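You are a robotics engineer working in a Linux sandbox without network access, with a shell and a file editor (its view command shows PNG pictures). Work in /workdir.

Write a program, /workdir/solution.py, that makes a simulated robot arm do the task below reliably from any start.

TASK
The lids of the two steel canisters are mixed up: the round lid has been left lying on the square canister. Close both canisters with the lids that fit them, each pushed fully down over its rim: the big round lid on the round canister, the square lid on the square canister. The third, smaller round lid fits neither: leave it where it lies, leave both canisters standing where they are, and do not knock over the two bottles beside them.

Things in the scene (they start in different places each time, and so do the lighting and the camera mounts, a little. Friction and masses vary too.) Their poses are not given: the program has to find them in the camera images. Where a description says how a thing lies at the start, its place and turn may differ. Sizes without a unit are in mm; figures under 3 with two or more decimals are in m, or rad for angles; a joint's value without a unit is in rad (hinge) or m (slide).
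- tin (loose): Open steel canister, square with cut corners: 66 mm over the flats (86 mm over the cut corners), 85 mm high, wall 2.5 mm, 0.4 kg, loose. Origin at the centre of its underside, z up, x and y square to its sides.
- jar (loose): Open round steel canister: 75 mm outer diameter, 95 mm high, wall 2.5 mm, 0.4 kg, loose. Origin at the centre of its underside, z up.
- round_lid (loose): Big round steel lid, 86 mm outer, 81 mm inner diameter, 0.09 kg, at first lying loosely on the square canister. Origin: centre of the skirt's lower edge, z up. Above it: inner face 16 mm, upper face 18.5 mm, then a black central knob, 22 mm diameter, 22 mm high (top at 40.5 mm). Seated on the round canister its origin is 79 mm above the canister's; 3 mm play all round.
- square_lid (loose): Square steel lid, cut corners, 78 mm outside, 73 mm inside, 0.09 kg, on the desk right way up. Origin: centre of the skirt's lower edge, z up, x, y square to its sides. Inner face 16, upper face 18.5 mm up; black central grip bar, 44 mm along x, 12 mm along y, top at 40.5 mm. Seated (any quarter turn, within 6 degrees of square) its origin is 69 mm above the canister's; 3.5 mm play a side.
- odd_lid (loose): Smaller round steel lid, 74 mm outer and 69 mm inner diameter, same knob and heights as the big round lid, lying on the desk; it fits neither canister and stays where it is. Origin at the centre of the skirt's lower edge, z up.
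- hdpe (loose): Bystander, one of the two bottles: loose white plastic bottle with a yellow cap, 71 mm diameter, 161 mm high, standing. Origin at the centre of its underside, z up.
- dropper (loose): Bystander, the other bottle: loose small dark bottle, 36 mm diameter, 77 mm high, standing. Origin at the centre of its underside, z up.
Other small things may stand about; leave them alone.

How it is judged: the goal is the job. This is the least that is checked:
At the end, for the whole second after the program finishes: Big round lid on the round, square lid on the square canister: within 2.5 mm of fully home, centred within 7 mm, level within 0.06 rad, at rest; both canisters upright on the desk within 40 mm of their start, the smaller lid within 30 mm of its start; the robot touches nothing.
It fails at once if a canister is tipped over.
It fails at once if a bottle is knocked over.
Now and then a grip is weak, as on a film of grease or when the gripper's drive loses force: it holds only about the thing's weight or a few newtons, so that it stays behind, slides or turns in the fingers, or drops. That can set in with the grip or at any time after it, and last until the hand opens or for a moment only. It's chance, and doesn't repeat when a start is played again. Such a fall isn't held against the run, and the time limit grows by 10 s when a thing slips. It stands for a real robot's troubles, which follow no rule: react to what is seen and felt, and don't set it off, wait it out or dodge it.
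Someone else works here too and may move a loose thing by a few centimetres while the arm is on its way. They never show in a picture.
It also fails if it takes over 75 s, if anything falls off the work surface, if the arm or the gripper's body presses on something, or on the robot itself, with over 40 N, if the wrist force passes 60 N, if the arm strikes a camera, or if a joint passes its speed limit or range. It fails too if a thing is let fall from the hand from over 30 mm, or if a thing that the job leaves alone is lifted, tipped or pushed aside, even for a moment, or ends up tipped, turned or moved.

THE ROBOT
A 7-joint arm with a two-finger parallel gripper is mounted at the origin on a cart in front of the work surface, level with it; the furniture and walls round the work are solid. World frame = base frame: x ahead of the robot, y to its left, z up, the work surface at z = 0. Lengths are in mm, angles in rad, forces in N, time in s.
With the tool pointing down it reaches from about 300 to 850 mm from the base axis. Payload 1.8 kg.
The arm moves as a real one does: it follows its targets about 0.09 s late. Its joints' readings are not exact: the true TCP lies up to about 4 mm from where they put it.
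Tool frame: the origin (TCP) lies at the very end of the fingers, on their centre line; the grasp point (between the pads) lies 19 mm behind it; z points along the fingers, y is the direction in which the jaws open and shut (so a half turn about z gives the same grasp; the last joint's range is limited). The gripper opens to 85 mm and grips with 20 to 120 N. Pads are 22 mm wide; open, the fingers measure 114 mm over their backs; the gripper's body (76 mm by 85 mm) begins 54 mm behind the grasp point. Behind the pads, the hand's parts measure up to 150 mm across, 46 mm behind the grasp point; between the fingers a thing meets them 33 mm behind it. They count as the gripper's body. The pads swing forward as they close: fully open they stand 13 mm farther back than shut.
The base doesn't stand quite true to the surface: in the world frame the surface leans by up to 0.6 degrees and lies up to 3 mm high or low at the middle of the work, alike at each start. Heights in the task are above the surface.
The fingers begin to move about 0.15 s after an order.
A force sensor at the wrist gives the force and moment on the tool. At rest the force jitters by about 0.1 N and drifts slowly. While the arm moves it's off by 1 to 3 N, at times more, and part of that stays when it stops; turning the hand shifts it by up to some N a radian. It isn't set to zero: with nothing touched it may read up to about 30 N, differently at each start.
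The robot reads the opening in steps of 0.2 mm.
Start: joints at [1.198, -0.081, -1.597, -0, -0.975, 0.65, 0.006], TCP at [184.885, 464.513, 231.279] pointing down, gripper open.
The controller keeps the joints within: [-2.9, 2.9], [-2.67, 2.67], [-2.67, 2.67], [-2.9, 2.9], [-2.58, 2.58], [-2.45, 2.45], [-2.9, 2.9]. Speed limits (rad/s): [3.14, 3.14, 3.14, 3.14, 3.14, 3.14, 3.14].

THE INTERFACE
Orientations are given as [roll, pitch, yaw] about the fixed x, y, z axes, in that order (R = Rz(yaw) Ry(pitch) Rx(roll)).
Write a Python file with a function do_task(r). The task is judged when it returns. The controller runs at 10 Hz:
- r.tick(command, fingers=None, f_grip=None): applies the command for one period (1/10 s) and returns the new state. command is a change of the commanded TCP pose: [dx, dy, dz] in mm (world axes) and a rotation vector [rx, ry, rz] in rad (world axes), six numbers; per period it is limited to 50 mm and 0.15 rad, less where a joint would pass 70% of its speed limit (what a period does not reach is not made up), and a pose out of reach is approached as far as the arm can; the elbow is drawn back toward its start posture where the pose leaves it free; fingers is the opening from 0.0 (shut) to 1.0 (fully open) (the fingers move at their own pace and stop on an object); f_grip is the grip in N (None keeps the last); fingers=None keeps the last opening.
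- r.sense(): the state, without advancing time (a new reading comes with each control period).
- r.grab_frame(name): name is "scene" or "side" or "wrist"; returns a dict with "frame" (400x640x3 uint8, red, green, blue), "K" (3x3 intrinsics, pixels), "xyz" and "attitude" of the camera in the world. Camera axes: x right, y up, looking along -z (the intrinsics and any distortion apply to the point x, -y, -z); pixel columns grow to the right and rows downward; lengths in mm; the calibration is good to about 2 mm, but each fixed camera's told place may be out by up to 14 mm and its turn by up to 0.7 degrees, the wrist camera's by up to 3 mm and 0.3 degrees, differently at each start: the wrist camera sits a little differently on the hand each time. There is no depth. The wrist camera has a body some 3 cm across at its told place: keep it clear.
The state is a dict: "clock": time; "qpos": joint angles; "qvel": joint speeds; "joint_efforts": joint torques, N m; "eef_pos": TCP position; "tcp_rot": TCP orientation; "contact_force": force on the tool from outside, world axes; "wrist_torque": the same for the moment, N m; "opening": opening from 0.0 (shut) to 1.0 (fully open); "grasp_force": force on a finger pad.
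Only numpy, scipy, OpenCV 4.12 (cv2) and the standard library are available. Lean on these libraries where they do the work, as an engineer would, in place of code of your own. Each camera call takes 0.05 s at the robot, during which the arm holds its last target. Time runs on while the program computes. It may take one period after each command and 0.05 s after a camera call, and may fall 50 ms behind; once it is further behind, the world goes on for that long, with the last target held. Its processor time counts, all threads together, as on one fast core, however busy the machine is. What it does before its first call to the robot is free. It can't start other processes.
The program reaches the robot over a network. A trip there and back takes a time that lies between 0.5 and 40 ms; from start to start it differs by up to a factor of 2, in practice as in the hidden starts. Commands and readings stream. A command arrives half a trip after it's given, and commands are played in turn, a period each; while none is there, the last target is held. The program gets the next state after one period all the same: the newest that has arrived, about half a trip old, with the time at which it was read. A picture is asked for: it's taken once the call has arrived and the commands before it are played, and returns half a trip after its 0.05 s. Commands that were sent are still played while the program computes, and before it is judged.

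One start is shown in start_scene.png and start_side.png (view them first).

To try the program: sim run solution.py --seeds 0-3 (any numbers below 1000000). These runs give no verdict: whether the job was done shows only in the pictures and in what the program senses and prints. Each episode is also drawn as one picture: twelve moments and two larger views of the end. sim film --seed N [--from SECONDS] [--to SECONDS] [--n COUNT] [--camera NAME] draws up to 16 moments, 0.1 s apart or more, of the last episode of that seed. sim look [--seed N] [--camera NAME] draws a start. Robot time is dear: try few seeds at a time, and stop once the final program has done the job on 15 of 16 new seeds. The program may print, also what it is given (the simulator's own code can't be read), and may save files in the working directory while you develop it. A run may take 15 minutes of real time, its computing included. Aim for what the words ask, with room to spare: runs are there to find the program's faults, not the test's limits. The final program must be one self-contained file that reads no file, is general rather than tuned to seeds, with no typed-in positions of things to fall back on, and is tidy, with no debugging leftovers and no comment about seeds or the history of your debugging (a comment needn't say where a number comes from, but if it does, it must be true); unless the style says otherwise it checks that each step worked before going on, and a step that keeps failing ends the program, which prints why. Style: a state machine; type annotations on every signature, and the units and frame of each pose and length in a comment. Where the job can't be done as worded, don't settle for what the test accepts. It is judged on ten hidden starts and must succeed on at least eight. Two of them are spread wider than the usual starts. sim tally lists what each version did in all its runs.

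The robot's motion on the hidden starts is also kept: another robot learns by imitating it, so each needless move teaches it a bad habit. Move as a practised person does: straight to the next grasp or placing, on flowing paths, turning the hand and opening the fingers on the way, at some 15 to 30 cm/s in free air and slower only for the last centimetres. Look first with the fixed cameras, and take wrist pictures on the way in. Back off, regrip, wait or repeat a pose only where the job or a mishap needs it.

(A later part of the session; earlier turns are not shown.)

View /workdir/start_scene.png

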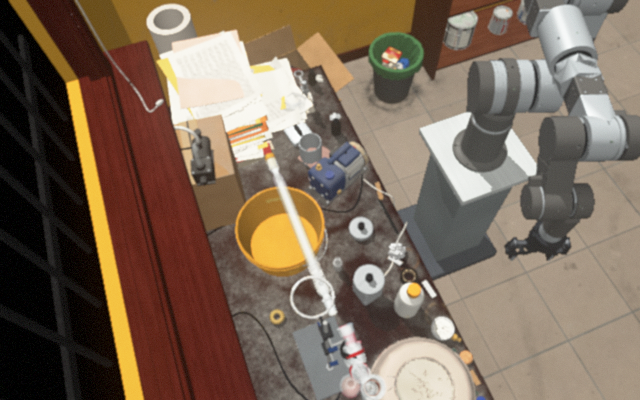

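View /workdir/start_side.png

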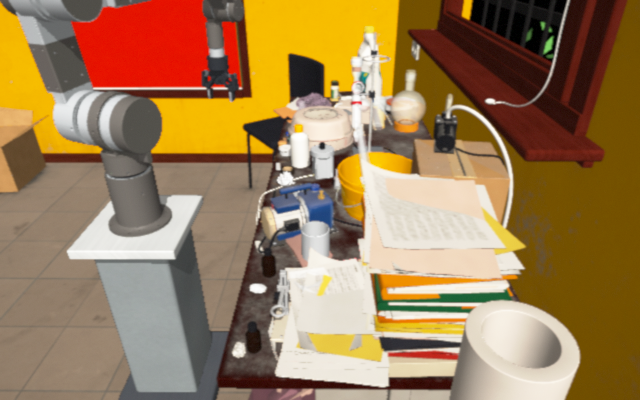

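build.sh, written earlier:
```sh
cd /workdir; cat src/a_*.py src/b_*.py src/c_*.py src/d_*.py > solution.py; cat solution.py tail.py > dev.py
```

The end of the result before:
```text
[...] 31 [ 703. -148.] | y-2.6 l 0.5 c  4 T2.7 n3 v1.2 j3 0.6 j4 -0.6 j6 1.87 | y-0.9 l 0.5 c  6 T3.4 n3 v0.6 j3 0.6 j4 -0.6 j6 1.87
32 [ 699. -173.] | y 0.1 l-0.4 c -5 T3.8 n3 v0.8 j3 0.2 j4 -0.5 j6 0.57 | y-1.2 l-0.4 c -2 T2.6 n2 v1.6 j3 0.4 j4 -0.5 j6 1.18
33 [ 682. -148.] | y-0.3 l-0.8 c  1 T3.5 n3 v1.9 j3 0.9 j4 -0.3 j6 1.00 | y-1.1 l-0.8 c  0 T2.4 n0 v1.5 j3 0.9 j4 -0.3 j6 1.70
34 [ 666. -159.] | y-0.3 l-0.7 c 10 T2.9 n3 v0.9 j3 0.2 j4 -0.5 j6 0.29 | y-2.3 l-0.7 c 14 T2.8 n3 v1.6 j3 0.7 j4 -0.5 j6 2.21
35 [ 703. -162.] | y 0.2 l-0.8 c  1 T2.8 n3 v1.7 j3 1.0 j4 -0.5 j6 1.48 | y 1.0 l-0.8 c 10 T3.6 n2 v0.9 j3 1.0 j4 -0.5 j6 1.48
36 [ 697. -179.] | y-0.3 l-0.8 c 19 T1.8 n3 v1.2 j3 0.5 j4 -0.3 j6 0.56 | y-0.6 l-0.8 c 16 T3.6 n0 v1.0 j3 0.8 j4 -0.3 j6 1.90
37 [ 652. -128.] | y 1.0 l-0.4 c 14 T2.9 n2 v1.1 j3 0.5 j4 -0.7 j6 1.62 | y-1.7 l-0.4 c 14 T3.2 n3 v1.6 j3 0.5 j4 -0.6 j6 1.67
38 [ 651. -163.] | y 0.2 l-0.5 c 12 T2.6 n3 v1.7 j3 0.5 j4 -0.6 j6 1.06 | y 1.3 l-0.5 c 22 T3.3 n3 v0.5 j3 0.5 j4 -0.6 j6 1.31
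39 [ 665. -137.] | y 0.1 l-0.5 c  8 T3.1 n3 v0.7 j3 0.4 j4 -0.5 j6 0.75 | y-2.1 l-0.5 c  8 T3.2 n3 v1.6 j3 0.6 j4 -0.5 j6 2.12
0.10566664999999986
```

```bash
cd /workdir && export OPENBLAS_NUM_THREADS=1; cat > e.py <<'E'
from ed import *
sub(C,[("""# The arm, fitted to its joint and TCP readings: each joint's axis in its own frame, and the length
# (mm) along that frame's z to the next joint or to the TCP.
""","""# The arm, fitted to its joint and TCP readings: each joint's axis, and the link (mm) from it to the
# next joint or to the TCP, both in that joint's frame.
"""),
("LINKS = np.array([160.0, 323.0, 224.0, 224.0, 131.0, 165.0, 165.0])","LINKS = np.array([[0, 5, 160], [0, 5, 323], [0, 5, 224], [0, -6, 224], [0, -6, 131], [0, -6, 165],\n                  [0, 0, 165.0]])"),
("(LINKS[:, None] * frames[:, :, 2])[::-1]","np.einsum(\"nij,nj->ni\", frames, LINKS)[::-1]")])
E
python3 e.py; sh build.sh; python3 - <<'E'
s=open('t21.py').read()
s=s.replace("            g=r.goal.copy()","""            if not lk or np.abs(np.diff(Q,axis=0)).max()>.19:
                print('  ',i,tg.name,B.things[tg].pose[:3,3],r.start,r.goal); ts=np.arange(0,r.times[-1],.2); H=np.array([r.at(t) for t in ts])
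                if not lk: print(np.c_[ts,H,[r.left_at(t) for t in ts],J.sight(tg,H)])
                else: print(np.abs(np.diff(Q,axis=0)).max(1)*10, m.joint_path(J.arm.state['qpos'],r.hands)[-1]-Q[-1])
            g=r.goal.copy()""").replace("    print(line)","    len(sys.argv)>2 and print(line)")
open('t21.py','w').write(s)
E
python3 t21.py 0
```

```text
   10 square canister [ 526.23 -187.89    0.  ] [ 706.17 -162.07   31.24    3.14   -0.78    0.22] [ 525.38 -192.74  123.24    3.14   -0.78   -1.75]
[0.13 0.13 0.13 0.13 0.13 0.14 0.38 1.23 1.8  1.82 1.87 1.91 1.67 1.82 1.39 1.4  1.35 1.03 0.97 0.91 0.91 1.03 0.91 1.25 1.67 2.13 1.63 1.24 1.03 0.94 0.87 0.75 0.7  0.72 0.55 0.41 0.34 0.26 0.12
 0.1  0.08 0.05] [ 0.08  0.07  0.09 -0.12  0.02  0.14  0.04]
   13 square canister [ 441.32 -237.5     0.  ] [ 698.19 -172.49   31.24    3.14   -0.78   -0.09] [ 440.04 -242.25  123.24    3.14   -0.78   -1.83]
[0.31 0.6  1.79 1.76 2.06 2.35 1.67 1.29 1.24 1.16 1.06 0.96 0.82 0.72 0.65 0.58 0.53 0.48 2.62 1.71 1.27 1.05 0.92 0.82 0.74 0.69 0.64 0.61 0.54 0.44 0.37 0.31 0.22 0.11 0.1  0.08 0.03] [ 0.18  0.01 -0.01 -0.11  0.14  0.25  0.13]
   14 square canister [ 535.67 -178.42    0.  ] [ 672.73 -179.4    30.24    3.14   -0.66   -0.16] [ 536.07 -182.69  122.24    3.14   -0.66   -1.48]
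[[   0.    672.73 -179.4    30.24    3.14   -0.66   -0.16  257.3     0.  ]
 [   0.2   658.85 -177.21   49.58    3.14   -0.66   -0.16  233.27    0.  ]
 [   0.4   644.31 -175.63   94.91    3.14   -0.66   -0.16  185.63    0.  ]
 [   0.6   634.17 -174.91  120.91    3.14   -0.66   -0.22  157.7     0.  ]
 [   0.8   630.75 -174.72  128.06    3.14   -0.66   -0.33  149.77    0.  ]
 [   1.    626.8  -174.53  135.37    3.14   -0.66   -0.44  141.46    0.  ]
 [   1.2   621.54 -174.32  143.86    3.14   -0.66   -0.57  131.47    0.  ]
 [   1.4   612.9  -174.06  154.97    3.14   -0.66   -0.75  117.38    0.  ]
 [   1.6   598.28 -173.81  167.61    3.14   -0.66   -1.     97.99    0.  ]
 [   1.8   579.76 -174.47  174.38    3.14   -0.66   -1.26   78.05    0.  ]
 [   2.    558.73 -177.35  168.6     3.14   -0.66   -1.48   55.62    0.  ]
 [   2.2   540.68 -181.57  151.01    3.14   -0.66   -1.48   29.95    0.  ]
 [   2.4   536.07 -182.69  134.59    3.14   -0.66   -1.48   12.34    0.  ]
 [   2.6   536.07 -182.69  123.29    3.14   -0.66   -1.48    1.05    0.  ]]
   23 square canister [ 471.54 -251.86    0.  ] [ 705.64 -115.74   31.24    3.14   -0.78    0.35] [ 469.5  -256.34  123.24    3.14   -0.78   -2.  ]
[0.25 0.41 0.53 0.73 1.54 1.85 1.87 1.96 1.81 1.86 1.69 1.72 1.23 1.22 1.17 0.94 0.82 0.77 0.71 0.98 1.21 1.46 1.91 1.85 1.39 1.11 0.92 0.8  0.76 0.78 0.79 0.8  0.79 0.73 0.42 0.35 0.31 0.2  0.1
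 0.09 0.07 0.03] [ 0.13  0.07  0.09 -0.14  0.04  0.2   0.05]
   24 square canister [ 537.95 -236.63    0.  ] [ 708.36 -115.99   31.24    3.14   -0.78    0.47] [ 536.9  -241.44  123.24    3.14   -0.78   -1.79]
[0.22 0.37 0.74 1.27 1.73 1.9  2.02 2.   1.9  1.89 1.81 1.29 1.29 1.26 1.05 0.68 0.65 0.61 0.58 0.54 0.51 1.25 1.44 2.43 1.73 1.29 1.04 0.88 0.82 0.8  0.83 0.84 0.85 0.24 0.25 0.19 0.14 0.09 0.09
 0.07 0.02] [ 0.18  0.06  0.08 -0.2   0.02  0.19  0.09]
   25 square lid [ 698.95 -128.32    0.  ] [ 421.74 -229.12  102.49    3.14    0.     -1.05] [ 703.86 -128.64   31.24    3.14   -0.78   -0.06]
[0.13 0.21 0.41 0.59 0.67 0.58 0.64 0.72 0.8  1.03 1.54 1.86 1.92 1.95 1.62 0.58 0.46 0.48 0.46 0.34 0.28 0.24 0.2  0.01] [ 0.02 -0.07 -0.01 -0.23 -0.03 -0.01  0.25]
   30 square canister [ 530.32 -209.96    0.  ] [ 696.27 -185.     23.5     3.14    0.      0.78] [ 530.32 -209.96  115.5     3.14    0.      1.67]
[[   0.    696.27 -185.     23.5     3.14    0.      0.78  364.22    0.  ]
 [   0.2   696.27 -185.     32.5     3.14    0.      0.78  355.22    0.  ]
 [   0.4   696.27 -185.     41.5     3.14    0.      0.78  346.22    0.  ]
 [   0.6   692.19 -184.72   48.37    3.14    0.      0.78  337.22    0.  ]
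 [   0.8   684.95 -184.22   53.48    3.14    0.      0.8   328.35    0.  ]
 [   1.    677.82 -183.73   58.5     3.14    0.      0.83  319.62    0.  ]
 [   1.2   670.7  -183.24   63.52    3.14    0.      0.86  310.89    0.  ]
 [   1.4   663.57 -182.75   68.54    3.14    0.      0.89  302.16    0.  ]
 [   1.6   656.45 -182.27   73.56    3.14    0.      0.92  293.43    0.  ]
 [   1.8   649.33 -181.78   78.58    3.14    0.      0.95  284.7     0.  ]
 [   2.    642.23 -181.33   83.64    3.14    0.      0.98  275.97    0.  ]
 [   2.2   634.9  -180.92   88.94    3.14    0.      1.02  266.92    0.  ]
 [   2.4   623.34 -180.4    97.46    3.14    0.      1.07  252.55    0.  ]
 [   2.6   608.25 -179.96  108.94    3.14    0.      1.14  233.59    0.12]
 [   2.8   589.87 -179.9   123.61    3.14    0.      1.22  210.07    0.21]
 [   3.    555.68 -181.98  154.01    3.14    0.      1.38  164.24    0.12]
 [   3.2   523.42 -192.96  195.57    3.14    0.      1.58  109.84    0.  ]
 [   3.4   529.35 -208.53  183.93    3.14    0.      1.67   68.47    0.08]
 [   3.6   530.19 -209.77  154.63    3.14    0.      1.67   39.13    0.  ]
 [   3.8   530.32 -209.96  133.88    3.14    0.      1.67   18.38    0.  ]
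 [   4.    530.32 -209.96  120.25    3.14    0.      1.67    4.75    0.  ]]
   33 square canister [ 486.94 -207.44    0.  ] [ 686.94 -149.89   31.24    3.14   -0.78   -0.3 ] [ 489.09 -211.87  123.24    3.14   -0.78   -1.12]
[[   0.    686.94 -149.89   31.24    3.14   -0.78   -0.3   333.48    0.  ]
 [   0.2   678.17 -147.19   40.51    3.14   -0.78   -0.3   320.43    0.  ]
 [   0.4   671.27 -145.66   49.15    3.14   -0.78   -0.3   309.02    0.  ]
 [   0.6   661.91 -149.06   73.08    3.14   -0.78   -0.3   283.1     0.  ]
 [   0.8   650.19 -153.32  102.      3.14   -0.78   -0.33  251.6     0.  ]
 [   1.    639.21 -157.31  123.69    3.14   -0.78   -0.44  226.96    0.  ]
 [   1.2   610.87 -167.61  161.01    3.14   -0.78   -0.66  178.8     0.  ]
 [   1.4   564.79 -184.36  185.95    3.14   -0.78   -0.91  123.06    0.  ]
 [   1.6   522.82 -199.61  182.89    3.14   -0.78   -1.11   77.91    0.  ]
 [   1.8   497.   -208.99  166.98    3.14   -0.78   -1.12   45.64    0.  ]
 [   2.    489.31 -211.79  146.24    3.14   -0.78   -1.12   23.01    0.  ]
 [   2.2   489.09 -211.87  130.98    3.14   -0.78   -1.12    7.74    0.  ]]
   36 square canister [572.96 404.04   0.  ] [ 701.37 -180.52   31.24    3.14   -0.78   -0.29] [576.91 401.11 123.24   3.14  -0.78  -0.64]
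[[   0.    701.37 -180.52   31.24    3.14   -0.78   -0.29  828.41    0.  ]
 [   0.2   687.22 -176.23   46.18    3.14   -0.78   -0.29  807.39    0.  ]
 [   0.4   663.16 -167.4    83.13    3.14   -0.78   -0.3   762.4     0.  ]
 [   0.6   634.51 -151.    128.3     3.14   -0.78   -0.33  706.4     0.  ]
 [   0.8   609.18 -123.93  169.97    3.14   -0.78   -0.36  650.4     0.  ]
 [   1.    591.86  -80.61  200.34    3.14   -0.78   -0.4   594.4     0.  ]
 [   1.2   579.52  -29.74  220.03    3.14   -0.78   -0.43  538.4     0.  ]
 [   1.4   569.92   23.7   233.63    3.14   -0.78   -0.46  482.41    0.  ]
 [   1.6   562.1    78.28  243.35    3.14   -0.78   -0.49  426.41    0.  ]
 [   1.8   555.53  133.44  250.38    3.14   -0.78   -0.53  370.41    0.  ]
 [   2.    549.93  188.92  255.47    3.14   -0.78   -0.56  314.41    0.  ]
 [   2.2   545.79  244.69  258.24    3.14   -0.78   -0.59  258.41    0.  ]
 [   2.4   544.22  300.62  257.04    3.14   -0.78   -0.62  202.41    0.  ]
 [   2.6   548.38  355.33  247.1     3.14   -0.78   -0.64  146.41    0.  ]
 [   2.8   565.65  389.27  215.74    3.14   -0.78   -0.64   95.17    0.  ]
 [   3.    574.41  398.47  180.97    3.14   -0.78   -0.64   57.97    0.  ]
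 [   3.2   576.63  400.81  154.91    3.14   -0.78   -0.64   31.68    0.  ]
 [   3.4   576.91  401.11  136.6     3.14   -0.78   -0.64   13.37    0.  ]
 [   3.6   576.91  401.11  124.91    3.14   -0.78   -0.64    1.67    0.  ]]
0.09709280799999576
```

```bash
cd /workdir && export OPENBLAS_NUM_THREADS=1; python3 -c "
import pickle;print(pickle.load(open('data/kin.pk','rb'))[2].round(4))"; cat > e.py <<'E'
from ed import *
rep(C,"def joint_path(","def hand_spheres(",'''def joint_path(joints: Array, hands: Array) -> Array:
    """Joint angles (rad) at each of the Hands, reached one after another from these with least motion."""
    path = []
    for hand, turn in zip(hands, Rotation.from_euler("xyz", hands[:, 3:]).as_matrix()):
        own = Rotation.from_rotvec(joints[:, None] * JOINT_AXES).as_matrix()
        frames = np.array(list(accumulate(own, np.matmul)))
        axes = np.einsum("nij,nj->ni", frames, JOINT_AXES)
        to_tcp = np.cumsum(np.einsum("nij,nj->ni", frames, LINKS)[::-1], 0)[::-1]
        step = np.r_[hand[:3] - to_tcp[0], cv2.Rodrigues(turn @ (frames[-1] @ FLANGE).T)[0].ravel()]
        jacobian = np.hstack([np.cross(axes, to_tcp), axes]).T
        joints = joints + jacobian.T @ np.linalg.solve(jacobian @ jacobian.T, step)
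        path.append(joints)
    return np.array(path)


''')
sub(C,[("""LINKS = np.array([[0, 5, 160], [0, 5, 323], [0, 5, 224], [0, -6, 224], [0, -6, 131], [0, -6, 165],
                  [0, 0, 165.0]])
""","""LINKS = np.array([[0, 5, 320], [0, 5, 323], [0, 5, 224], [0, -6, 224], [0, -6, 131], [0, -6, 165],
                  [0, 0, 165.0]])
FLANGE = np.diag([-1.0, -1.0, 1.0])     # the tool's axes in the last joint's frame
""")])
sub(A,[("WORK_AREA =","DESK = block(690, 0, 0, 0, half_x=320, half_y=800)\nWORK_AREA =")])
sub(D,[("blocks = list(FIXTURES)","blocks = [DESK, *FIXTURES]"),
("""        leave, self.exit = self.exit, FREE
        route = self.plan(target, leave)
        looks""","""        leave = self.exit
        route = self.plan(target, leave)
        looks"""),
("""        misses, confirmed = 0, False
""","""        misses, confirmed, self.found = 0, self.found is target, None
"""),
("""            self.guarded_step(route.at(time) + correction, target)
""","""            self.exit = FREE
            self.guarded_step(route.at(time) + correction, target)
"""),
("""        self.missing = ROUND_LID            # what FIND looks for
""","""        self.missing = ROUND_LID            # what FIND looks for
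        self.found: Shape | None = None     # what FIND has just seen
"""),
("""            if shape.grip and self.is_home(shape, self.canister):
""","""            self.found = shape
            if shape.grip and self.is_home(shape, self.canister):
"""),
("""        angles = here[3:] if self.holding else np.array([np.pi, 0.0, here[5]])
""","""        angles = np.array([np.pi, 0.0, here[5]])
"""),
("*angles[:2], 0.0])","np.pi, 0.0, 0.0])"),
("""            cost += 30 * np.maximum(-leading, 0) - 22 * leading
""","""            back_and_up = np.array([[60, 60], [120, 80], [190, 100]])   # mm, from the goal toward the start
            ways_in = np.c_[back_and_up[:, :1] * -way / (np.linalg.norm(way) + 1.0), back_and_up[:, 1]]
            shown = self.sight(target, hands[:, None] + np.pad(ways_in, ((0, 0), (0, 3)))).max(1)
            cost += 30 * np.maximum(-leading, 0) - 22 * leading + np.interp(shown, (0.1, 0.5), (70, 0))
"""),
('self.arm.state["qpos"]\n        return','np.asarray(self.arm.state["qpos"])\n        return'),
('''        route = Route(self.arm.state["qpos"], self.arm''','''        route = Route(np.asarray(self.arm.state["qpos"]), self.arm''')])
E
python3 e.py; sh build.sh; sed -i 's/if not lk: print(np.c_.*/if not lk: print("NO LOOKS")/' t21.py; python3 t21.py 0; python3 t21.py 1
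```

```text
[[-1. -0.  0.]
 [ 0. -1. -0.]
 [ 0.  0.  1.]]
   2 square canister [ 504.18 -296.98    0.  ] [ 706.12 -127.32   31.24    3.14   -0.78    0.31] [ 500.94 -300.69  123.24    3.14   -0.78   -2.29]
[0.19 0.35 0.88 1.69 1.62 1.66 1.73 1.56 1.69 1.51 1.64 1.43 1.38 1.35 1.44 1.39 1.22 2.04 1.83 1.73 1.65 1.31 1.04 0.87 0.8  0.77 0.8  0.82 0.84 0.85 0.86 0.86 0.86 0.32 0.24 0.2  0.17 0.11 0.08
 0.07 0.05] [ 0.    0.01  0.01  0.   -0.03 -0.02 -0.  ]
   4 square canister [ 462.99 -303.66    0.  ] [ 684.56 -168.71   31.24    3.14   -0.78   -0.24] [ 461.93 -308.47  123.24    3.14   -0.78   -1.79]
[0.24 0.44 0.53 1.49 1.33 1.2  1.62 1.27 2.47 1.65 1.55 1.2  1.02 0.87 0.77 0.69 0.64 0.63 0.69 0.41 0.28 0.24 0.16 0.11 0.12 0.1  0.08 0.04] [ 0.    0.    0.    0.   -0.02 -0.01  0.  ]
   13 square canister [ 441.32 -237.5     0.  ] [ 698.19 -172.49   31.24    3.14   -0.78   -0.09] [ 440.04 -242.25  123.24    3.14   -0.78   -1.83]
[0.23 0.43 1.5  1.73 1.86 2.15 2.04 1.09 1.07 1.03 0.98 0.91 0.84 1.49 2.72 2.35 1.64 1.34 1.09 0.95 0.84 0.75 0.7  0.65 0.62 0.59 0.33 0.38 0.32 0.25 0.11 0.1  0.08 0.04] [ 0.01  0.03  0.04  0.01 -0.11 -0.1   0.  ]
   14 square canister [ 535.67 -178.42    0.  ] [ 672.73 -179.4    30.24    3.14   -0.66   -0.16] [ 535.28 -174.14  122.24    3.14   -0.66    1.66]
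NO LOOKS
   30 square canister [ 530.32 -209.96    0.  ] [ 696.27 -185.     23.5     3.14    0.      0.78] [ 530.32 -209.96  115.5     3.14    0.      1.67]
NO LOOKS
   36 square canister [572.96 404.04   0.  ] [ 701.37 -180.52   31.24    3.14   -0.78   -0.29] [576.91 401.11 123.24   3.14  -0.78  -0.64]
NO LOOKS
0.11360698450000051
   0 square canister [ 531.53 -219.15    0.  ] [ 707.13 -179.99   31.24    3.14   -0.78   -0.16] [ 528.11 -222.69  123.24    3.14   -0.78   -2.34]
[0.23 0.42 0.63 1.18 1.84 2.04 2.13 2.06 1.48 0.7  0.65 0.61 0.56 0.52 0.48 0.45 0.42 0.39 0.36 0.34 0.32 0.26 0.23 0.22 0.21 0.2  0.19 0.19 0.18 0.17 0.16 0.16 0.15 0.15 0.14 0.14 0.13 0.13 0.13
 0.12 0.12 0.11 0.11 0.11 0.11 0.1  0.1  0.1  0.11 0.11 0.11 0.11 0.11 0.1  0.1  0.1  0.1  0.09 0.14 0.14 0.13 0.13 0.13 0.14 0.24 0.23 0.34 0.63 0.85 0.84 0.86 0.87 0.86 0.85 0.82 0.79 0.75 0.22
 0.24 0.16 0.11 0.08 0.07 0.05 0.  ] [ 0.03  0.38  0.58 -0.03 -0.98 -0.79 -0.09]
   13 square canister [ 441.32 -237.5     0.  ] [ 691.64 -128.18   31.24    3.14   -0.78    0.6 ] [ 439.94 -242.22  123.24    3.14   -0.78   -1.85]
[0.14 0.26 0.6  1.02 1.15 1.51 1.64 1.68 1.69 1.58 1.78 1.46 1.61 1.53 1.36 1.34 1.38 1.41 1.25 2.   1.79 1.68 1.69 1.53 1.24 1.03 0.9  0.8  0.73 0.7  0.69 0.66 0.4  0.33 0.24 0.2  0.09 0.1  0.08
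 0.04] [ 0.01  0.01  0.02  0.   -0.05 -0.04  0.  ]
   17 square canister [ 544.83 -199.38    0.  ] [ 663.48 -139.72   27.99    3.14   -0.42    0.96] [ 543.61 -196.8   119.99    3.14   -0.42    2.01]
NO LOOKS
   20 square canister [ 467.38 -247.39    0.  ] [ 699.79 -121.21   31.24    3.14   -0.78    0.5 ] [ 466.75 -252.27  123.24    3.14   -0.78   -1.7 ]
[0.16 0.29 0.77 1.14 1.56 1.7  1.87 1.52 1.85 1.51 1.49 1.62 1.48 1.22 1.19 1.14 1.22 1.75 1.67 2.18 1.68 1.67 1.53 1.24 1.05 0.93 0.84 0.73 0.68 0.44 0.3  0.23 0.19 0.15 0.1  0.1  0.08 0.03] [ 0.01  0.02  0.02  0.   -0.07 -0.07  0.  ]
   23 square canister [ 471.54 -251.86    0.  ] [ 692.69 -178.19   31.24    3.14   -0.78   -0.33] [ 467.21 -254.21  123.24    3.14   -0.78   -2.64]
[0.48 0.76 1.04 0.69 1.37 1.5  1.39 2.   1.64 1.29 1.01 0.88 0.85 0.82 0.83 0.85 0.85 0.83 0.81 0.79 0.76 0.72 0.67 0.66 0.23 0.44 0.36 0.19 0.08 0.07 0.06 0.03] [ 0. -0. -0.  0. -0. -0.  0.]
0.07087828899999948
```

```bash
cd /workdir && export OPENBLAS_NUM_THREADS=1; cat > e.py <<'E'
from ed import *
sub(D,[("""            cost = 90 * abs(lean) + 80 * abs(skew) + 15 * (width > 30)
""","""            # A steep lean brings the hand nearly in line with the forearm, and hides the canister.
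            cost = np.interp(abs(lean), (0, 0.54, 0.78), (0, 49, 150)) + 80 * abs(skew) + 15 * (width > 30)
""")])
E
python3 e.py; sh build.sh; python3 t21.py 0 1 | cut -c1-170|grep -v '^\[\|^ 0\.[0-9]'; python3 t5.py 1 | awk -F'|' '{print $1 $3 $4 $5}' | cut -c1-170
```

```text
 0 [ 665. -187.] | y-0.2 l-0.3 c 12 T3.0 n3 v0.6 j3 0.0 j4 -0.6 j6 0.45 | y-2.1 l-0.3 c  6 T2.6 n3 v1.6 j3 0.3 j4 -0.6 j6 2.02
 1 [ 700. -145.] | y-2.4 l 0.5 c  0 T2.5 n3 v1.3 j3 0.6 j4 -0.6 j6 1.68 | y-1.9 l 0.5 c  2 T3.5 n2 v0.5 j3 0.6 j4 -0.6 j6 1.77
   2 square canister [ 504.18 -296.98    0.  ] [ 706.12 -127.32   31.24    3.14   -0.78    0.31] [ 500.94 -300.69  123.24    3.14   -0.78   -2.29]
 2 [ 701. -129.] | y 0.3 l-0.8 c 12 T2.8 n3 v1.4 j3 1.0 j4 -0.5 j6 1.58 | y-2.3 l-0.8 c 16 T4.1 n3 v2.0 j3 1.0 j4 -0.5 j6 2.24
 3 [ 652. -135.] | y 0.6 l-0.4 c 12 T2.0 n3 v1.6 j3 0.4 j4 -0.6 j6 1.18 | y 1.3 l-0.4 c 20 T3.2 n3 v0.5 j3 0.4 j4 -0.6 j6 1.30
   4 square canister [ 462.99 -303.66    0.  ] [ 684.56 -168.71   31.24    3.14   -0.78   -0.24] [ 461.93 -308.47  123.24    3.14   -0.78   -1.79]
 4 [ 680. -168.] | y-0.2 l-0.8 c  9 T3.1 n3 v1.6 j3 0.2 j4 -0.4 j6 0.37 | y-1.8 l-0.8 c 14 T2.8 n2 v2.5 j3 0.9 j4 -0.4 j6 2.01
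 5 [ 689. -156.] | y-2.8 l 0.4 c  5 T2.5 n3 v1.3 j3 0.3 j4 -0.6 j6 2.29 | y 0.0 l 0.4 c  8 T3.8 n3 v1.4 j3 0.4 j4 -0.6 j6 2.32
 6 [ 687. -141.] | y 0.4 l-0.7 c  9 T3.2 n2 v1.0 j3 0.8 j4 -0.5 j6 1.36 | y-1.4 l-0.7 c 12 T3.1 n2 v1.6 j3 0.8 j4 -0.5 j6 1.62
 7 [ 705. -116.] | y-2.6 l 0.7 c  4 T2.4 n3 v1.2 j3 0.8 j4 -0.6 j6 1.63 | y 2.2 l 0.7 c  6 T5.7 n2 v1.1 j3 0.8 j4 -0.6 j6 1.68
 8 [ 688. -161.] | y 0.1 l-0.7 c  8 T2.2 n3 v1.6 j3 0.7 j4 -0.5 j6 1.06 | y 1.0 l-0.7 c 10 T3.4 n1 v0.8 j3 0.7 j4 -0.5 j6 1.16
 9 [ 679. -167.] | y-0.0 l-0.7 c 20 T2.1 n3 v1.6 j3 0.5 j4 -0.5 j6 0.70 | y 1.1 l-0.7 c 22 T3.3 n2 v1.0 j3 0.7 j4 -0.5 j6 1.30
10 [ 701. -163.] | y-2.9 l 0.4 c -5 T4.7 n3 v1.3 j3 0.3 j4 -0.5 j6 2.53 | y-1.7 l 0.4 c -2 T2.8 n3 v1.6 j3 0.4 j4 -0.5 j6 2.42
11 [ 683. -165.] | y-0.3 l-0.7 c  7 T1.6 n3 v1.2 j3 0.3 j4 -0.4 j6 0.45 | y 0.5 l-0.7 c 10 T3.2 n2 v1.0 j3 0.3 j4 -0.4 j6 0.45
12 [ 662. -143.] | y 0.3 l-0.5 c 13 T2.9 n3 v0.7 j3 0.5 j4 -0.6 j6 1.01 | y-1.7 l-0.5 c 19 T2.9 n3 v1.7 j3 0.6 j4 -0.6 j6 1.85
   13 square canister [ 441.32 -237.5     0.  ] [ 698.19 -172.49   31.24    3.14   -0.78   -0.09] [ 440.04 -242.25  123.24    3.14   -0.78   -1.83]
13 [ 693. -172.] | y-0.1 l-0.8 c 13 T3.1 n3 v1.2 j3 0.9 j4 -0.3 j6 1.06 | y-1.8 l-0.8 c 17 T3.4 n2 v2.7 j3 0.9 j4 -0.3 j6 2.12
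14 [ 668. -179.] | y-0.2 l-0.5 c 13 T2.8 n3 v0.9 j3 0.1 j4 -0.5 j6 0.45 | y 1.7 l-0.5 c 13 T2.8 n1 v1.6 j3 0.5 j4 -0.5 j6 2.29
15 [ 663. -186.] | y-0.3 l-0.3 c 13 T1.7 n3 v1.1 j3 0.1 j4 -0.6 j6 0.66 | y 1.3 l-0.3 c -2 T4.0 n3 v1.0 j3 0.3 j4 -0.6 j6 1.08
16 [ 655. -146.] | y 0.6 l-0.4 c 10 T2.3 n3 v1.6 j3 0.4 j4 -0.6 j6 1.29 | y 1.9 l-0.4 c 12 T3.1 n3 v0.6 j3 0.4 j4 -0.6 j6 1.78
17 [ 661. -119.] | y 0.8 l-0.4 c 12 T3.0 n2 v0.7 j3 0.5 j4 -0.6 j6 1.46 | y-2.1 l-0.4 c 10 T3.4 n3 v1.6 j3 0.5 j4 -0.6 j6 2.06
18 [ 685. -120.] | y-0.2 l-0.7 c  2 T3.2 n3 v1.1 j3 0.1 j4 -0.4 j6 0.32 | y-1.4 l-0.7 c -2 T2.8 n1 v1.6 j3 0.7 j4 -0.4 j6 1.72
19 [ 677. -158.] | y-2.8 l 0.3 c  1 T5.0 n3 v1.3 j3 0.2 j4 -0.6 j6 2.45 | y-1.6 l 0.3 c  2 T2.1 n2 v1.5 j3 0.3 j4 -0.6 j6 2.32
20 [ 702. -155.] | y-1.1 l 0.2 c-19 T5.9 n3 v0.9 j3 0.1 j4 -0.6 j6 0.82 | y-1.6 l 0.2 c-19 T6.1 n2 v0.5 j3 0.2 j4 -0.6 j6 1.11
21 [ 679. -131.] | y 1.0 l-0.5 c  1 T2.8 n3 v1.6 j3 0.6 j4 -0.7 j6 1.73 | y 0.8 l-0.5 c  1 T3.7 n2 v0.9 j3 0.6 j4 -0.7 j6 1.72
22 [ 689. -120.] | y-2.8 l 0.5 c  7 T2.6 n3 v1.2 j3 0.5 j4 -0.6 j6 2.08 | y-2.0 l 0.5 c 14 T3.1 n2 v0.7 j3 0.5 j4 -0.6 j6 2.16
23 [ 701. -117.] | y 0.3 l-0.8 c  6 T3.2 n3 v1.4 j3 1.0 j4 -0.5 j6 1.60 | y-2.0 l-0.8 c 11 T4.0 n3 v1.9 j3 1.0 j4 -0.5 j6 2.17
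24 [ 704. -118.] | y 0.5 l-0.8 c 12 T3.4 n3 v1.2 j3 1.0 j4 -0.5 j6 1.68 | y-1.8 l-0.8 c 18 T3.8 n2 v1.9 j3 1.0 j4 -0.5 j6 2.06
25 [ 699. -128.] | y-0.1 l-0.8 c  5 T2.4 n3 v1.6 j3 0.8 j4 -0.4 j6 0.93 | y 1.5 l-0.8 c -1 T3.9 n1 v1.6 j3 0.8 j4 -0.4 j6 1.78
26 [ 694. -121.] | y 0.5 l-0.8 c 14 T3.6 n3 v0.9 j3 1.0 j4 -0.6 j6 1.73 | y-1.2 l-0.8 c 18 T3.3 n2 v1.6 j3 1.0 j4 -0.5 j6 1.73
27 [ 674. -120.] | y 0.4 l-0.5 c  8 T2.6 n3 v1.6 j3 0.6 j4 -0.6 j6 1.18 | y 0.8 l-0.5 c 10 T3.0 n3 v0.6 j3 0.6 j4 -0.6 j6 1.21
28 [ 684. -188.] | y-0.6 l-0.5 c  7 T1.8 n3 v0.8 j3 0.4 j4 -0.5 j6 0.74 | y 1.1 l-0.5 c  5 T3.3 n3 v1.6 j3 0.5 j4 -0.5 j6 1.28
29 [ 692. -152.] | y 0.1 l-0.8 c 12 T2.3 n3 v1.6 j3 1.0 j4 -0.5 j6 1.38 | y 1.6 l-0.8 c 18 T3.3 n2 v0.9 j3 1.0 j4 -0.5 j6 1.80
   30 square canister [ 530.32 -209.96    0.  ] [ 696.27 -185.     23.5     3.14    0.      0.78] [ 530.32 -209.96  115.5     3.14    0.      1.67]
NO LOOKS
30 [ 696. -185.] | y 0.8 l 0.0 c -6 T4.1 n3 v0.7 j3 0.0 j4 -0.6 j6 1.04 | y 1.7 l 0.0 c -8 T4.1 n0 v1.2 j3 0.0 j4 -0.6 j6 2.05
31 [ 703. -148.] | y-2.6 l 0.5 c  4 T2.7 n3 v1.2 j3 0.6 j4 -0.6 j6 1.87 | y-0.9 l 0.5 c  6 T3.4 n3 v0.6 j3 0.6 j4 -0.6 j6 1.87
32 [ 699. -173.] | y 0.1 l-0.4 c -5 T3.8 n3 v0.8 j3 0.2 j4 -0.5 j6 0.57 | y-1.2 l-0.4 c -2 T2.6 n2 v1.6 j3 0.4 j4 -0.5 j6 1.18
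33 [ 682. -148.] | y-0.3 l-0.8 c  1 T3.6 n3 v1.6 j3 0.9 j4 -0.3 j6 1.00 | y-2.7 l-0.8 c  3 T3.6 n3 v1.8 j3 0.9 j4 -0.3 j6 2.56
34 [ 666. -159.] | y-0.3 l-0.7 c 10 T2.9 n3 v0.9 j3 0.2 j4 -0.5 j6 0.29 | y-2.3 l-0.7 c 14 T2.8 n3 v1.6 j3 0.7 j4 -0.5 j6 2.21
35 [ 703. -162.] | y 0.2 l-0.8 c  1 T2.8 n3 v1.6 j3 1.0 j4 -0.5 j6 1.48 | y 1.0 l-0.8 c 10 T3.6 n2 v0.9 j3 1.0 j4 -0.5 j6 1.48
36 [ 697. -179.] | y-0.3 l-0.5 c  6 T1.9 n3 v0.8 j3 0.1 j4 -0.5 j6 0.15 | y 0.9 l-0.5 c  9 T3.9 n2 v1.1 j3 0.3 j4 -0.5 j6 0.63
37 [ 652. -128.] | y 1.0 l-0.4 c 14 T2.9 n2 v1.1 j3 0.5 j4 -0.7 j6 1.62 | y-1.7 l-0.4 c 14 T3.2 n3 v1.6 j3 0.5 j4 -0.6 j6 1.67
38 [ 651. -163.] | y 0.2 l-0.5 c 12 T2.6 n3 v1.6 j3 0.5 j4 -0.6 j6 1.06 | y 1.3 l-0.5 c 22 T3.3 n3 v0.5 j3 0.5 j4 -0.6 j6 1.31
39 [ 665. -137.] | y 0.1 l-0.5 c  8 T3.1 n3 v0.7 j3 0.4 j4 -0.5 j6 0.75 | y-2.1 l-0.5 c  8 T3.2 n3 v1.6 j3 0.6 j4 -0.5 j6 2.12
0.11652547000000268
 0  y 0.0 l 0.0 w21  r  7 c 13 T321.3 z219 n3 d 36  y 0.7 l-0.4 w44  r 11 c  9 T3.2 z226 n3 d 20  y-2.1 l-0.4 w44  r  0 c 12 T37.7 z160 n3 d 62 365.8 129ms
 1  y-1.0 l 0.0 w21  r  0 c 25 T3.0 z205 n3 d 25  y 0.4 l 0.0 w12  r  0 c 14 T8.2 z188 n3 d  9  y 0.4 l 0.0 w12  r  0 c 20 T2.4 z159 n3 d 33 15.9 107ms
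 2  y 0.8 l 0.0 w21  r  0 c 14 T110.1 z202 n3 d 37  y-0.2 l 0.0 w12  r 10 c 12 T2.2 z152 n3 d  6  y-1.5 l 0.0 w12  r 10 c 10 T3.9 z252 n3 d 30 119.9 112ms
    3 square canister c2 3 top 257 1 [ 582.4 -148.3  107.8    3.1    0.    -1.1] [496. -72.   0.  98.   0.] [-43.   -0.   14.5  10. ]
 3  y-0.4 l 0.0 w22  r  0 c 22 T3.5 z212 n3 d 42  y-1.3 l 0.0 w44  r  0 c 18 T88.0 z151 n3 d 12  y 3.2 l 0.0 w44  r  0 c  2 T52.9 z257 n3 d 97 146.7 134ms
 4  y 0.8 l 0.0 w21  r  0 c 20 T14.6 z207 n3 d 31  y 0.5 l 0.0 w12  r  0 c 11 T2.1 z156 n2 d 13  y-0.3 l 0.0 w12  r  0 c 16 T3.5 z207 n3 d 52 23.9 110ms
    5 square lid c5 3 top 154 56 [ 679.3 -158.7   54.1    3.1    0.4   -2.8] [ 806. -424.    0.  270.    0.] [  0.  -49.1 -82.   19. ]
 5  y-1.3 l 0.0 w21  r  0 c 22 T3.2 z199 n2 d 28  y-2.8 l 0.4 w12s r 40 c  5 T13.9 z154 n3 d 33  y-0.1 l 0.4 w12  r 12 c  6 T25.6 z236 n3 d  7 44.9 123ms
 6  y 0.8 l 0.0 w21  r  0 c 15 T13.3 z212 n2 d 26  y 0.8 l 0.0 w12  r  0 c 12 T2.4 z190 n1 d 12  y-0.6 l 0.0 w12  r  0 c 25 T3.3 z205 n3 d 52 22.6 113ms
    7 square canister c-0 2 top 299 4 [ 627.6 -159.3  179.7    3.1   -0.3    0.4] [688. 120. 162. 162.   0.] [33.9 -0.  29.1 10. ]
 7  y-0.8 l 0.0 w21  r  0 c 16 T3.3 z212 n3 d 31  y 0.4 l-0.3 w44  r 38 c  9 T30.4 z151 n3 d 19  y 1.1 l-0.3 w44  r  0 c -0 T76.7 z299 n2 d 77 112.7 148ms
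    8 square canister c4 2 top 235 4 [ 628.  -139.1  127.     3.1   -0.5    0.6] [ 536.5 -170.5    0.    97.5   43. ] [-50.3  -0.   -6.7  10. ]
 8  y-0.8 l 0.0 w21  r  0 c 25 T2.9 z217 n3 d 29  y 0.6 l-0.5 w12s r 43 c 12 T8.3 z149 n3 d 29  y 0.9 l-0.5 w12  r  0 c  4 T51.7 z235 n2 d 74 65.1 137ms
 9  y-1.1 l 0.0 w21  r  0 c 21 T3.4 z216 n3 d 37  y-1.8 l 0.0 w12  r  7 c 12 T9.3 z154 n3 d 10  y-0.1 l 0.0 w12  r  0 c 15 T21.2 z237 n2 d 55 36.2 64ms
10  y 0.8 l 0.0 w21  r  0 c 21 T17.0 z198 n3 d 30  y 0.4 l-0.3 w44  r 13 c 15 T3.0 z175 n2 d 16  y-1.9 l-0.3 w44  r  0 c 10 T81.8 z198 n1 d 69 105.3 79ms
11  y-0.8 l 0.0 w21  r  0 c 21 T2.9 z209 n3 d 39  y-0.5 l 0.0 w44  r  0 c 21 T316.2 z188 n3 d  3  y 0.0 l 0.0 w44  r  0 c 18 T2.7 z153 n3 d 35 324.1 61ms
12  y 0.8 l 0.0 w21  r  0 c 18 T37.7 z197 n3 d 34  y-0.4 l 0.0 w12  r  0 c 12 T2.3 z157 n3 d  8  y-0.2 l 0.0 w12  r  0 c 21 T3.2 z213 n3 d 50 46.7 61ms
13  y 0.8 l 0.0 w21  r  0 c 22 T17.6 z205 n3 d 36  y 0.9 l 0.0 w12  r  0 c 12 T2.3 z166 n2 d  7  y 0.1 l 0.0 w12  r  0 c 25 T3.3 z219 n2 d 62 26.6 60ms
14  y 0.0 l 0.0 w21  r  7 c  7 T96.5 z215 n3 d 44  y 0.5 l 0.0 w12  r  0 c 11 T2.2 z157 n1 d  7  y-0.4 l 0.0 w12  r  0 c 19 T2.9 z201 n3 d 42 105.0 62ms
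15  y-1.1 l 0.0 w21  r  0 c 25 T3.1 z210 n3 d 30  y-0.3 l-0.5 w12s r 40 c 12 T31.9 z154 n3 d 32  y 0.3 l-0.5 w12  r  0 c 14 T29.2 z211 n3 d 60 66.6 67ms
16  y-0.8 l 0.0 w21  r  0 c 25 T3.3 z211 n3 d 29  y 0.0 l 0.0 w12  r  8 c 13 T25.8 z185 n3 d 12  y 1.4 l 0.0 w12  r  0 c 18 T2.6 z154 n3 d 50 34.0 62ms
17  y 1.0 l 0.0 w21  r  0 c 17 T60.7 z208 n2 d 36  y 1.5 l 0.0 w12  r  0 c 11 T1.9 z151 n2 d 12  y-0.7 l 0.0 w12  r  0 c 16 T3.4 z210 n3 d 35 69.5 63ms
18  y 0.8 l 0.0 w21  r  0 c 21 T14.7 z215 n3 d 28  y 0.9 l 0.0 w12  r  0 c 13 T3.6 z194 n2 d  7  y 2.0 l 0.0 w12  r  0 c 20 T195.6 z158 n2 d 36 217.4 105ms
19  y 0.9 l 0.0 w22  r  6 c 16 T117.0 z210 n2 d 36  y 0.3 l-0.4 w12  r 12 c 12 T3.3 z174 n3 d 24  y-0.9 l-0.4 w12  r  0 c 16 T65.0 z151 n2 d 64 189.1 79ms
20  y 0.8 l 0.0 w21  r  0 c 23 T43.9 z203 n3 d 29  y 0.2 l 0.0 w12  r  0 c 12 T2.2 z163 n2 d  9  y-1.5 l 0.0 w12  r  0 c 18 T3.4 z217 n3 d 42 53.0 63ms
21  y-0.8 l 0.0 w21  r  0 c 25 T3.1 z212 n3 d 35  y 0.3 l 0.0 w12  r  6 c 12 T60.3 z198 n3 d  5  y 0.2 l 0.0 w12  r  0 c 23 T2.6 z160 n3 d 31 68.2 63ms
22  y-1.0 l 0.0 w21  r  0 c 20 T3.0 z203 n3 d 29  y-0.3 l 0.0 w12  r  0 c 11 T61.3 z156 n3 d 16  y 1.1 l 0.0 w12  r  0 c 19 T34.3 z198 n3 d 41 100.9 121ms
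23  y 0.8 l 0.0 w21  r  0 c 21 T24.9 z207 n3 d 26  y-0.4 l 0.0 w12  r  0 c 14 T3.4 z190 n3 d  7  y-2.1 l 0.0 w12  r  0 c 13 T87.9 z171 n3 d 37 119.8 83ms
24  y 0.8 l 0.0 w21  r  0 c 21 T28.0 z213 n3 d 40  y 0.0 l 0.0 w12  r  0 c 13 T2.5 z175 n3 d 12  y-0.6 l 0.0 w12  r  0 c 20 T3.1 z208 n3 d 50 37.2 61ms
25  y-1.0 l 0.0 w21  r  0 c 22 T3.3 z216 n3 d 31  y-0.6 l 0.0 w12  r  0 c 12 T130.2 z177 n3 d 16  y 0.6 l 0.0 w12  r  0 c 25 T2.8 z158 n3 d 32 138.5 61ms
26  y 1.2 l 0.0 w22  r  0 c 17 T47.7 z221 n3 d 22  y 0.4 l-0.2 w12  r  7 c 13 T2.4 z185 n3 d 11  y-0.0 l-0.2 w12  r  0 c  9 T3.6 z227 n3 d 61 57.4 64ms
27  y-1.1 l 0.0 w21  r  0 c 20 T3.2 z211 n3 d 28  y-2.6 l 0.5 w12  r  6 c 11 T18.9 z152 n3 d 35  y-1.6 l 0.5 w12  r  0 c 17 T22.9 z222 n2 d  1 47.3 70ms
28  y-0.8 l 0.0 w21  r  0 c 20 T3.1 z199 n3 d 43  y 0.9 l 0.0 w12  r  3 c 13 T62.8 z191 n3 d 22  y 1.1 l 0.0 w12  r  0 c 19 T2.2 z158 n3 d 40 70.3 62ms
29  y-0.4 l-0.0 w22  r  0 c 25 T3.6 z211 n3 d 49  y 0.1 l 0.0 w44  r  0 c 22 T8.6 z152 n3 d  6  y 1.0 l 0.0 w44  r  0 c 21 T62.1 z211 n2 d 42 76.6 77ms
30  y 0.8 l 0.0 w21  r  0 c 20 T36.8 z207 n3 d 31  y-0.0 l-0.5 w12s r 37 c 13 T3.1 z181 n3 d 29  y-2.1 l-0.5 w12  r  0 c 12 T29.2 z159 n3 d 66 72.6 72ms
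31  y-0.8 l 0.0 w21  r  0 c 21 T2.9 z202 n3 d 26  y 0.2 l 0.0 w12  r  3 c 13 T34.9 z180 n3 d 18  y 0.6 l 0.0 w12  r  0 c 19 T2.2 z159 n3 d 35 42.2 62ms
32  y 0.8 l 0.0 w21  r  0 c 22 T23.2 z208 n3 d 35  y 1.3 l 0.0 w12  r  0 c 12 T2.4 z167 n1 d 13  y 0.2 l 0.0 w12  r  0 c 19 T3.3 z204 n2 d 77 32.6 64ms
33  y 0.8 l 0.0 w21  r  0 c 22 T79.9 z200 n3 d 29  y 0.6 l 0.0 w12  r  0 c 12 T2.1 z164 n2 d 10  y-0.4 l 0.0 w12  r  0 c 23 T3.0 z213 n3 d 49 88.5 64ms
34  y 0.3 l 0.0 w21  r  0 c 17 T13.2 z207 n3 d 41  y 1.0 l 0.0 w12  r  2 c 12 T2.4 z159 n1 d 14  y-0.7 l 0.0 w12  r  0 c 19 T3.5 z199 n3 d 46 22.7 65ms
35  y-1.0 l 0.0 w21  r  0 c 25 T3.3 z211 n3 d 26  y-0.6 l 0.0 w12  r  0 c 13 T14.4 z193 n3 d  9  y 0.5 l 0.0 w12  r  0 c 24 T2.5 z155 n3 d 30 22.4 67ms
36  y-0.4 l 0.0 w22  r  0 c 19 T3.7 z224 n3 d 52  y-0.0 l 0.0 w12  r  0 c 13 T13.7 z181 n3 d 22  y 0.8 l 0.0 w12  r  0 c 17 T2.9 z228 n3 d 31 22.5 64ms
37  y 0.8 l 0.0 w21  r  0 c 21 T60.3 z199 n3 d 33  y-0.2 l 0.0 w12  r  0 c 11 T2.2 z158 n2 d 12  y-0.2 l 0.0 w12  r  0 c 18 T3.3 z208 n3 d 59 69.6 65ms
38  y-1.0 l 0.0 w21  r  0 c 19 T3.6 z202 n3 d 41  y-0.5 l 0.0 w44  r  0 c 21 T13.4 z194 n3 d  6  y-0.1 l 0.0 w44  r  0 c 25 T2.9 z166 n3 d 38 22.0 64ms
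39  y 1.1 l 0.0 w21  r  7 c 20 T84.6 z215 n2 d 27  y-0.8 l-0.3 w12  r  2 c 14 T3.4 z181 n3 d 24  y-1.0 l-0.3 w12  r  0 c 18 T23.5 z163 n1 d 69 115.0 69ms
85.4324990518927
```

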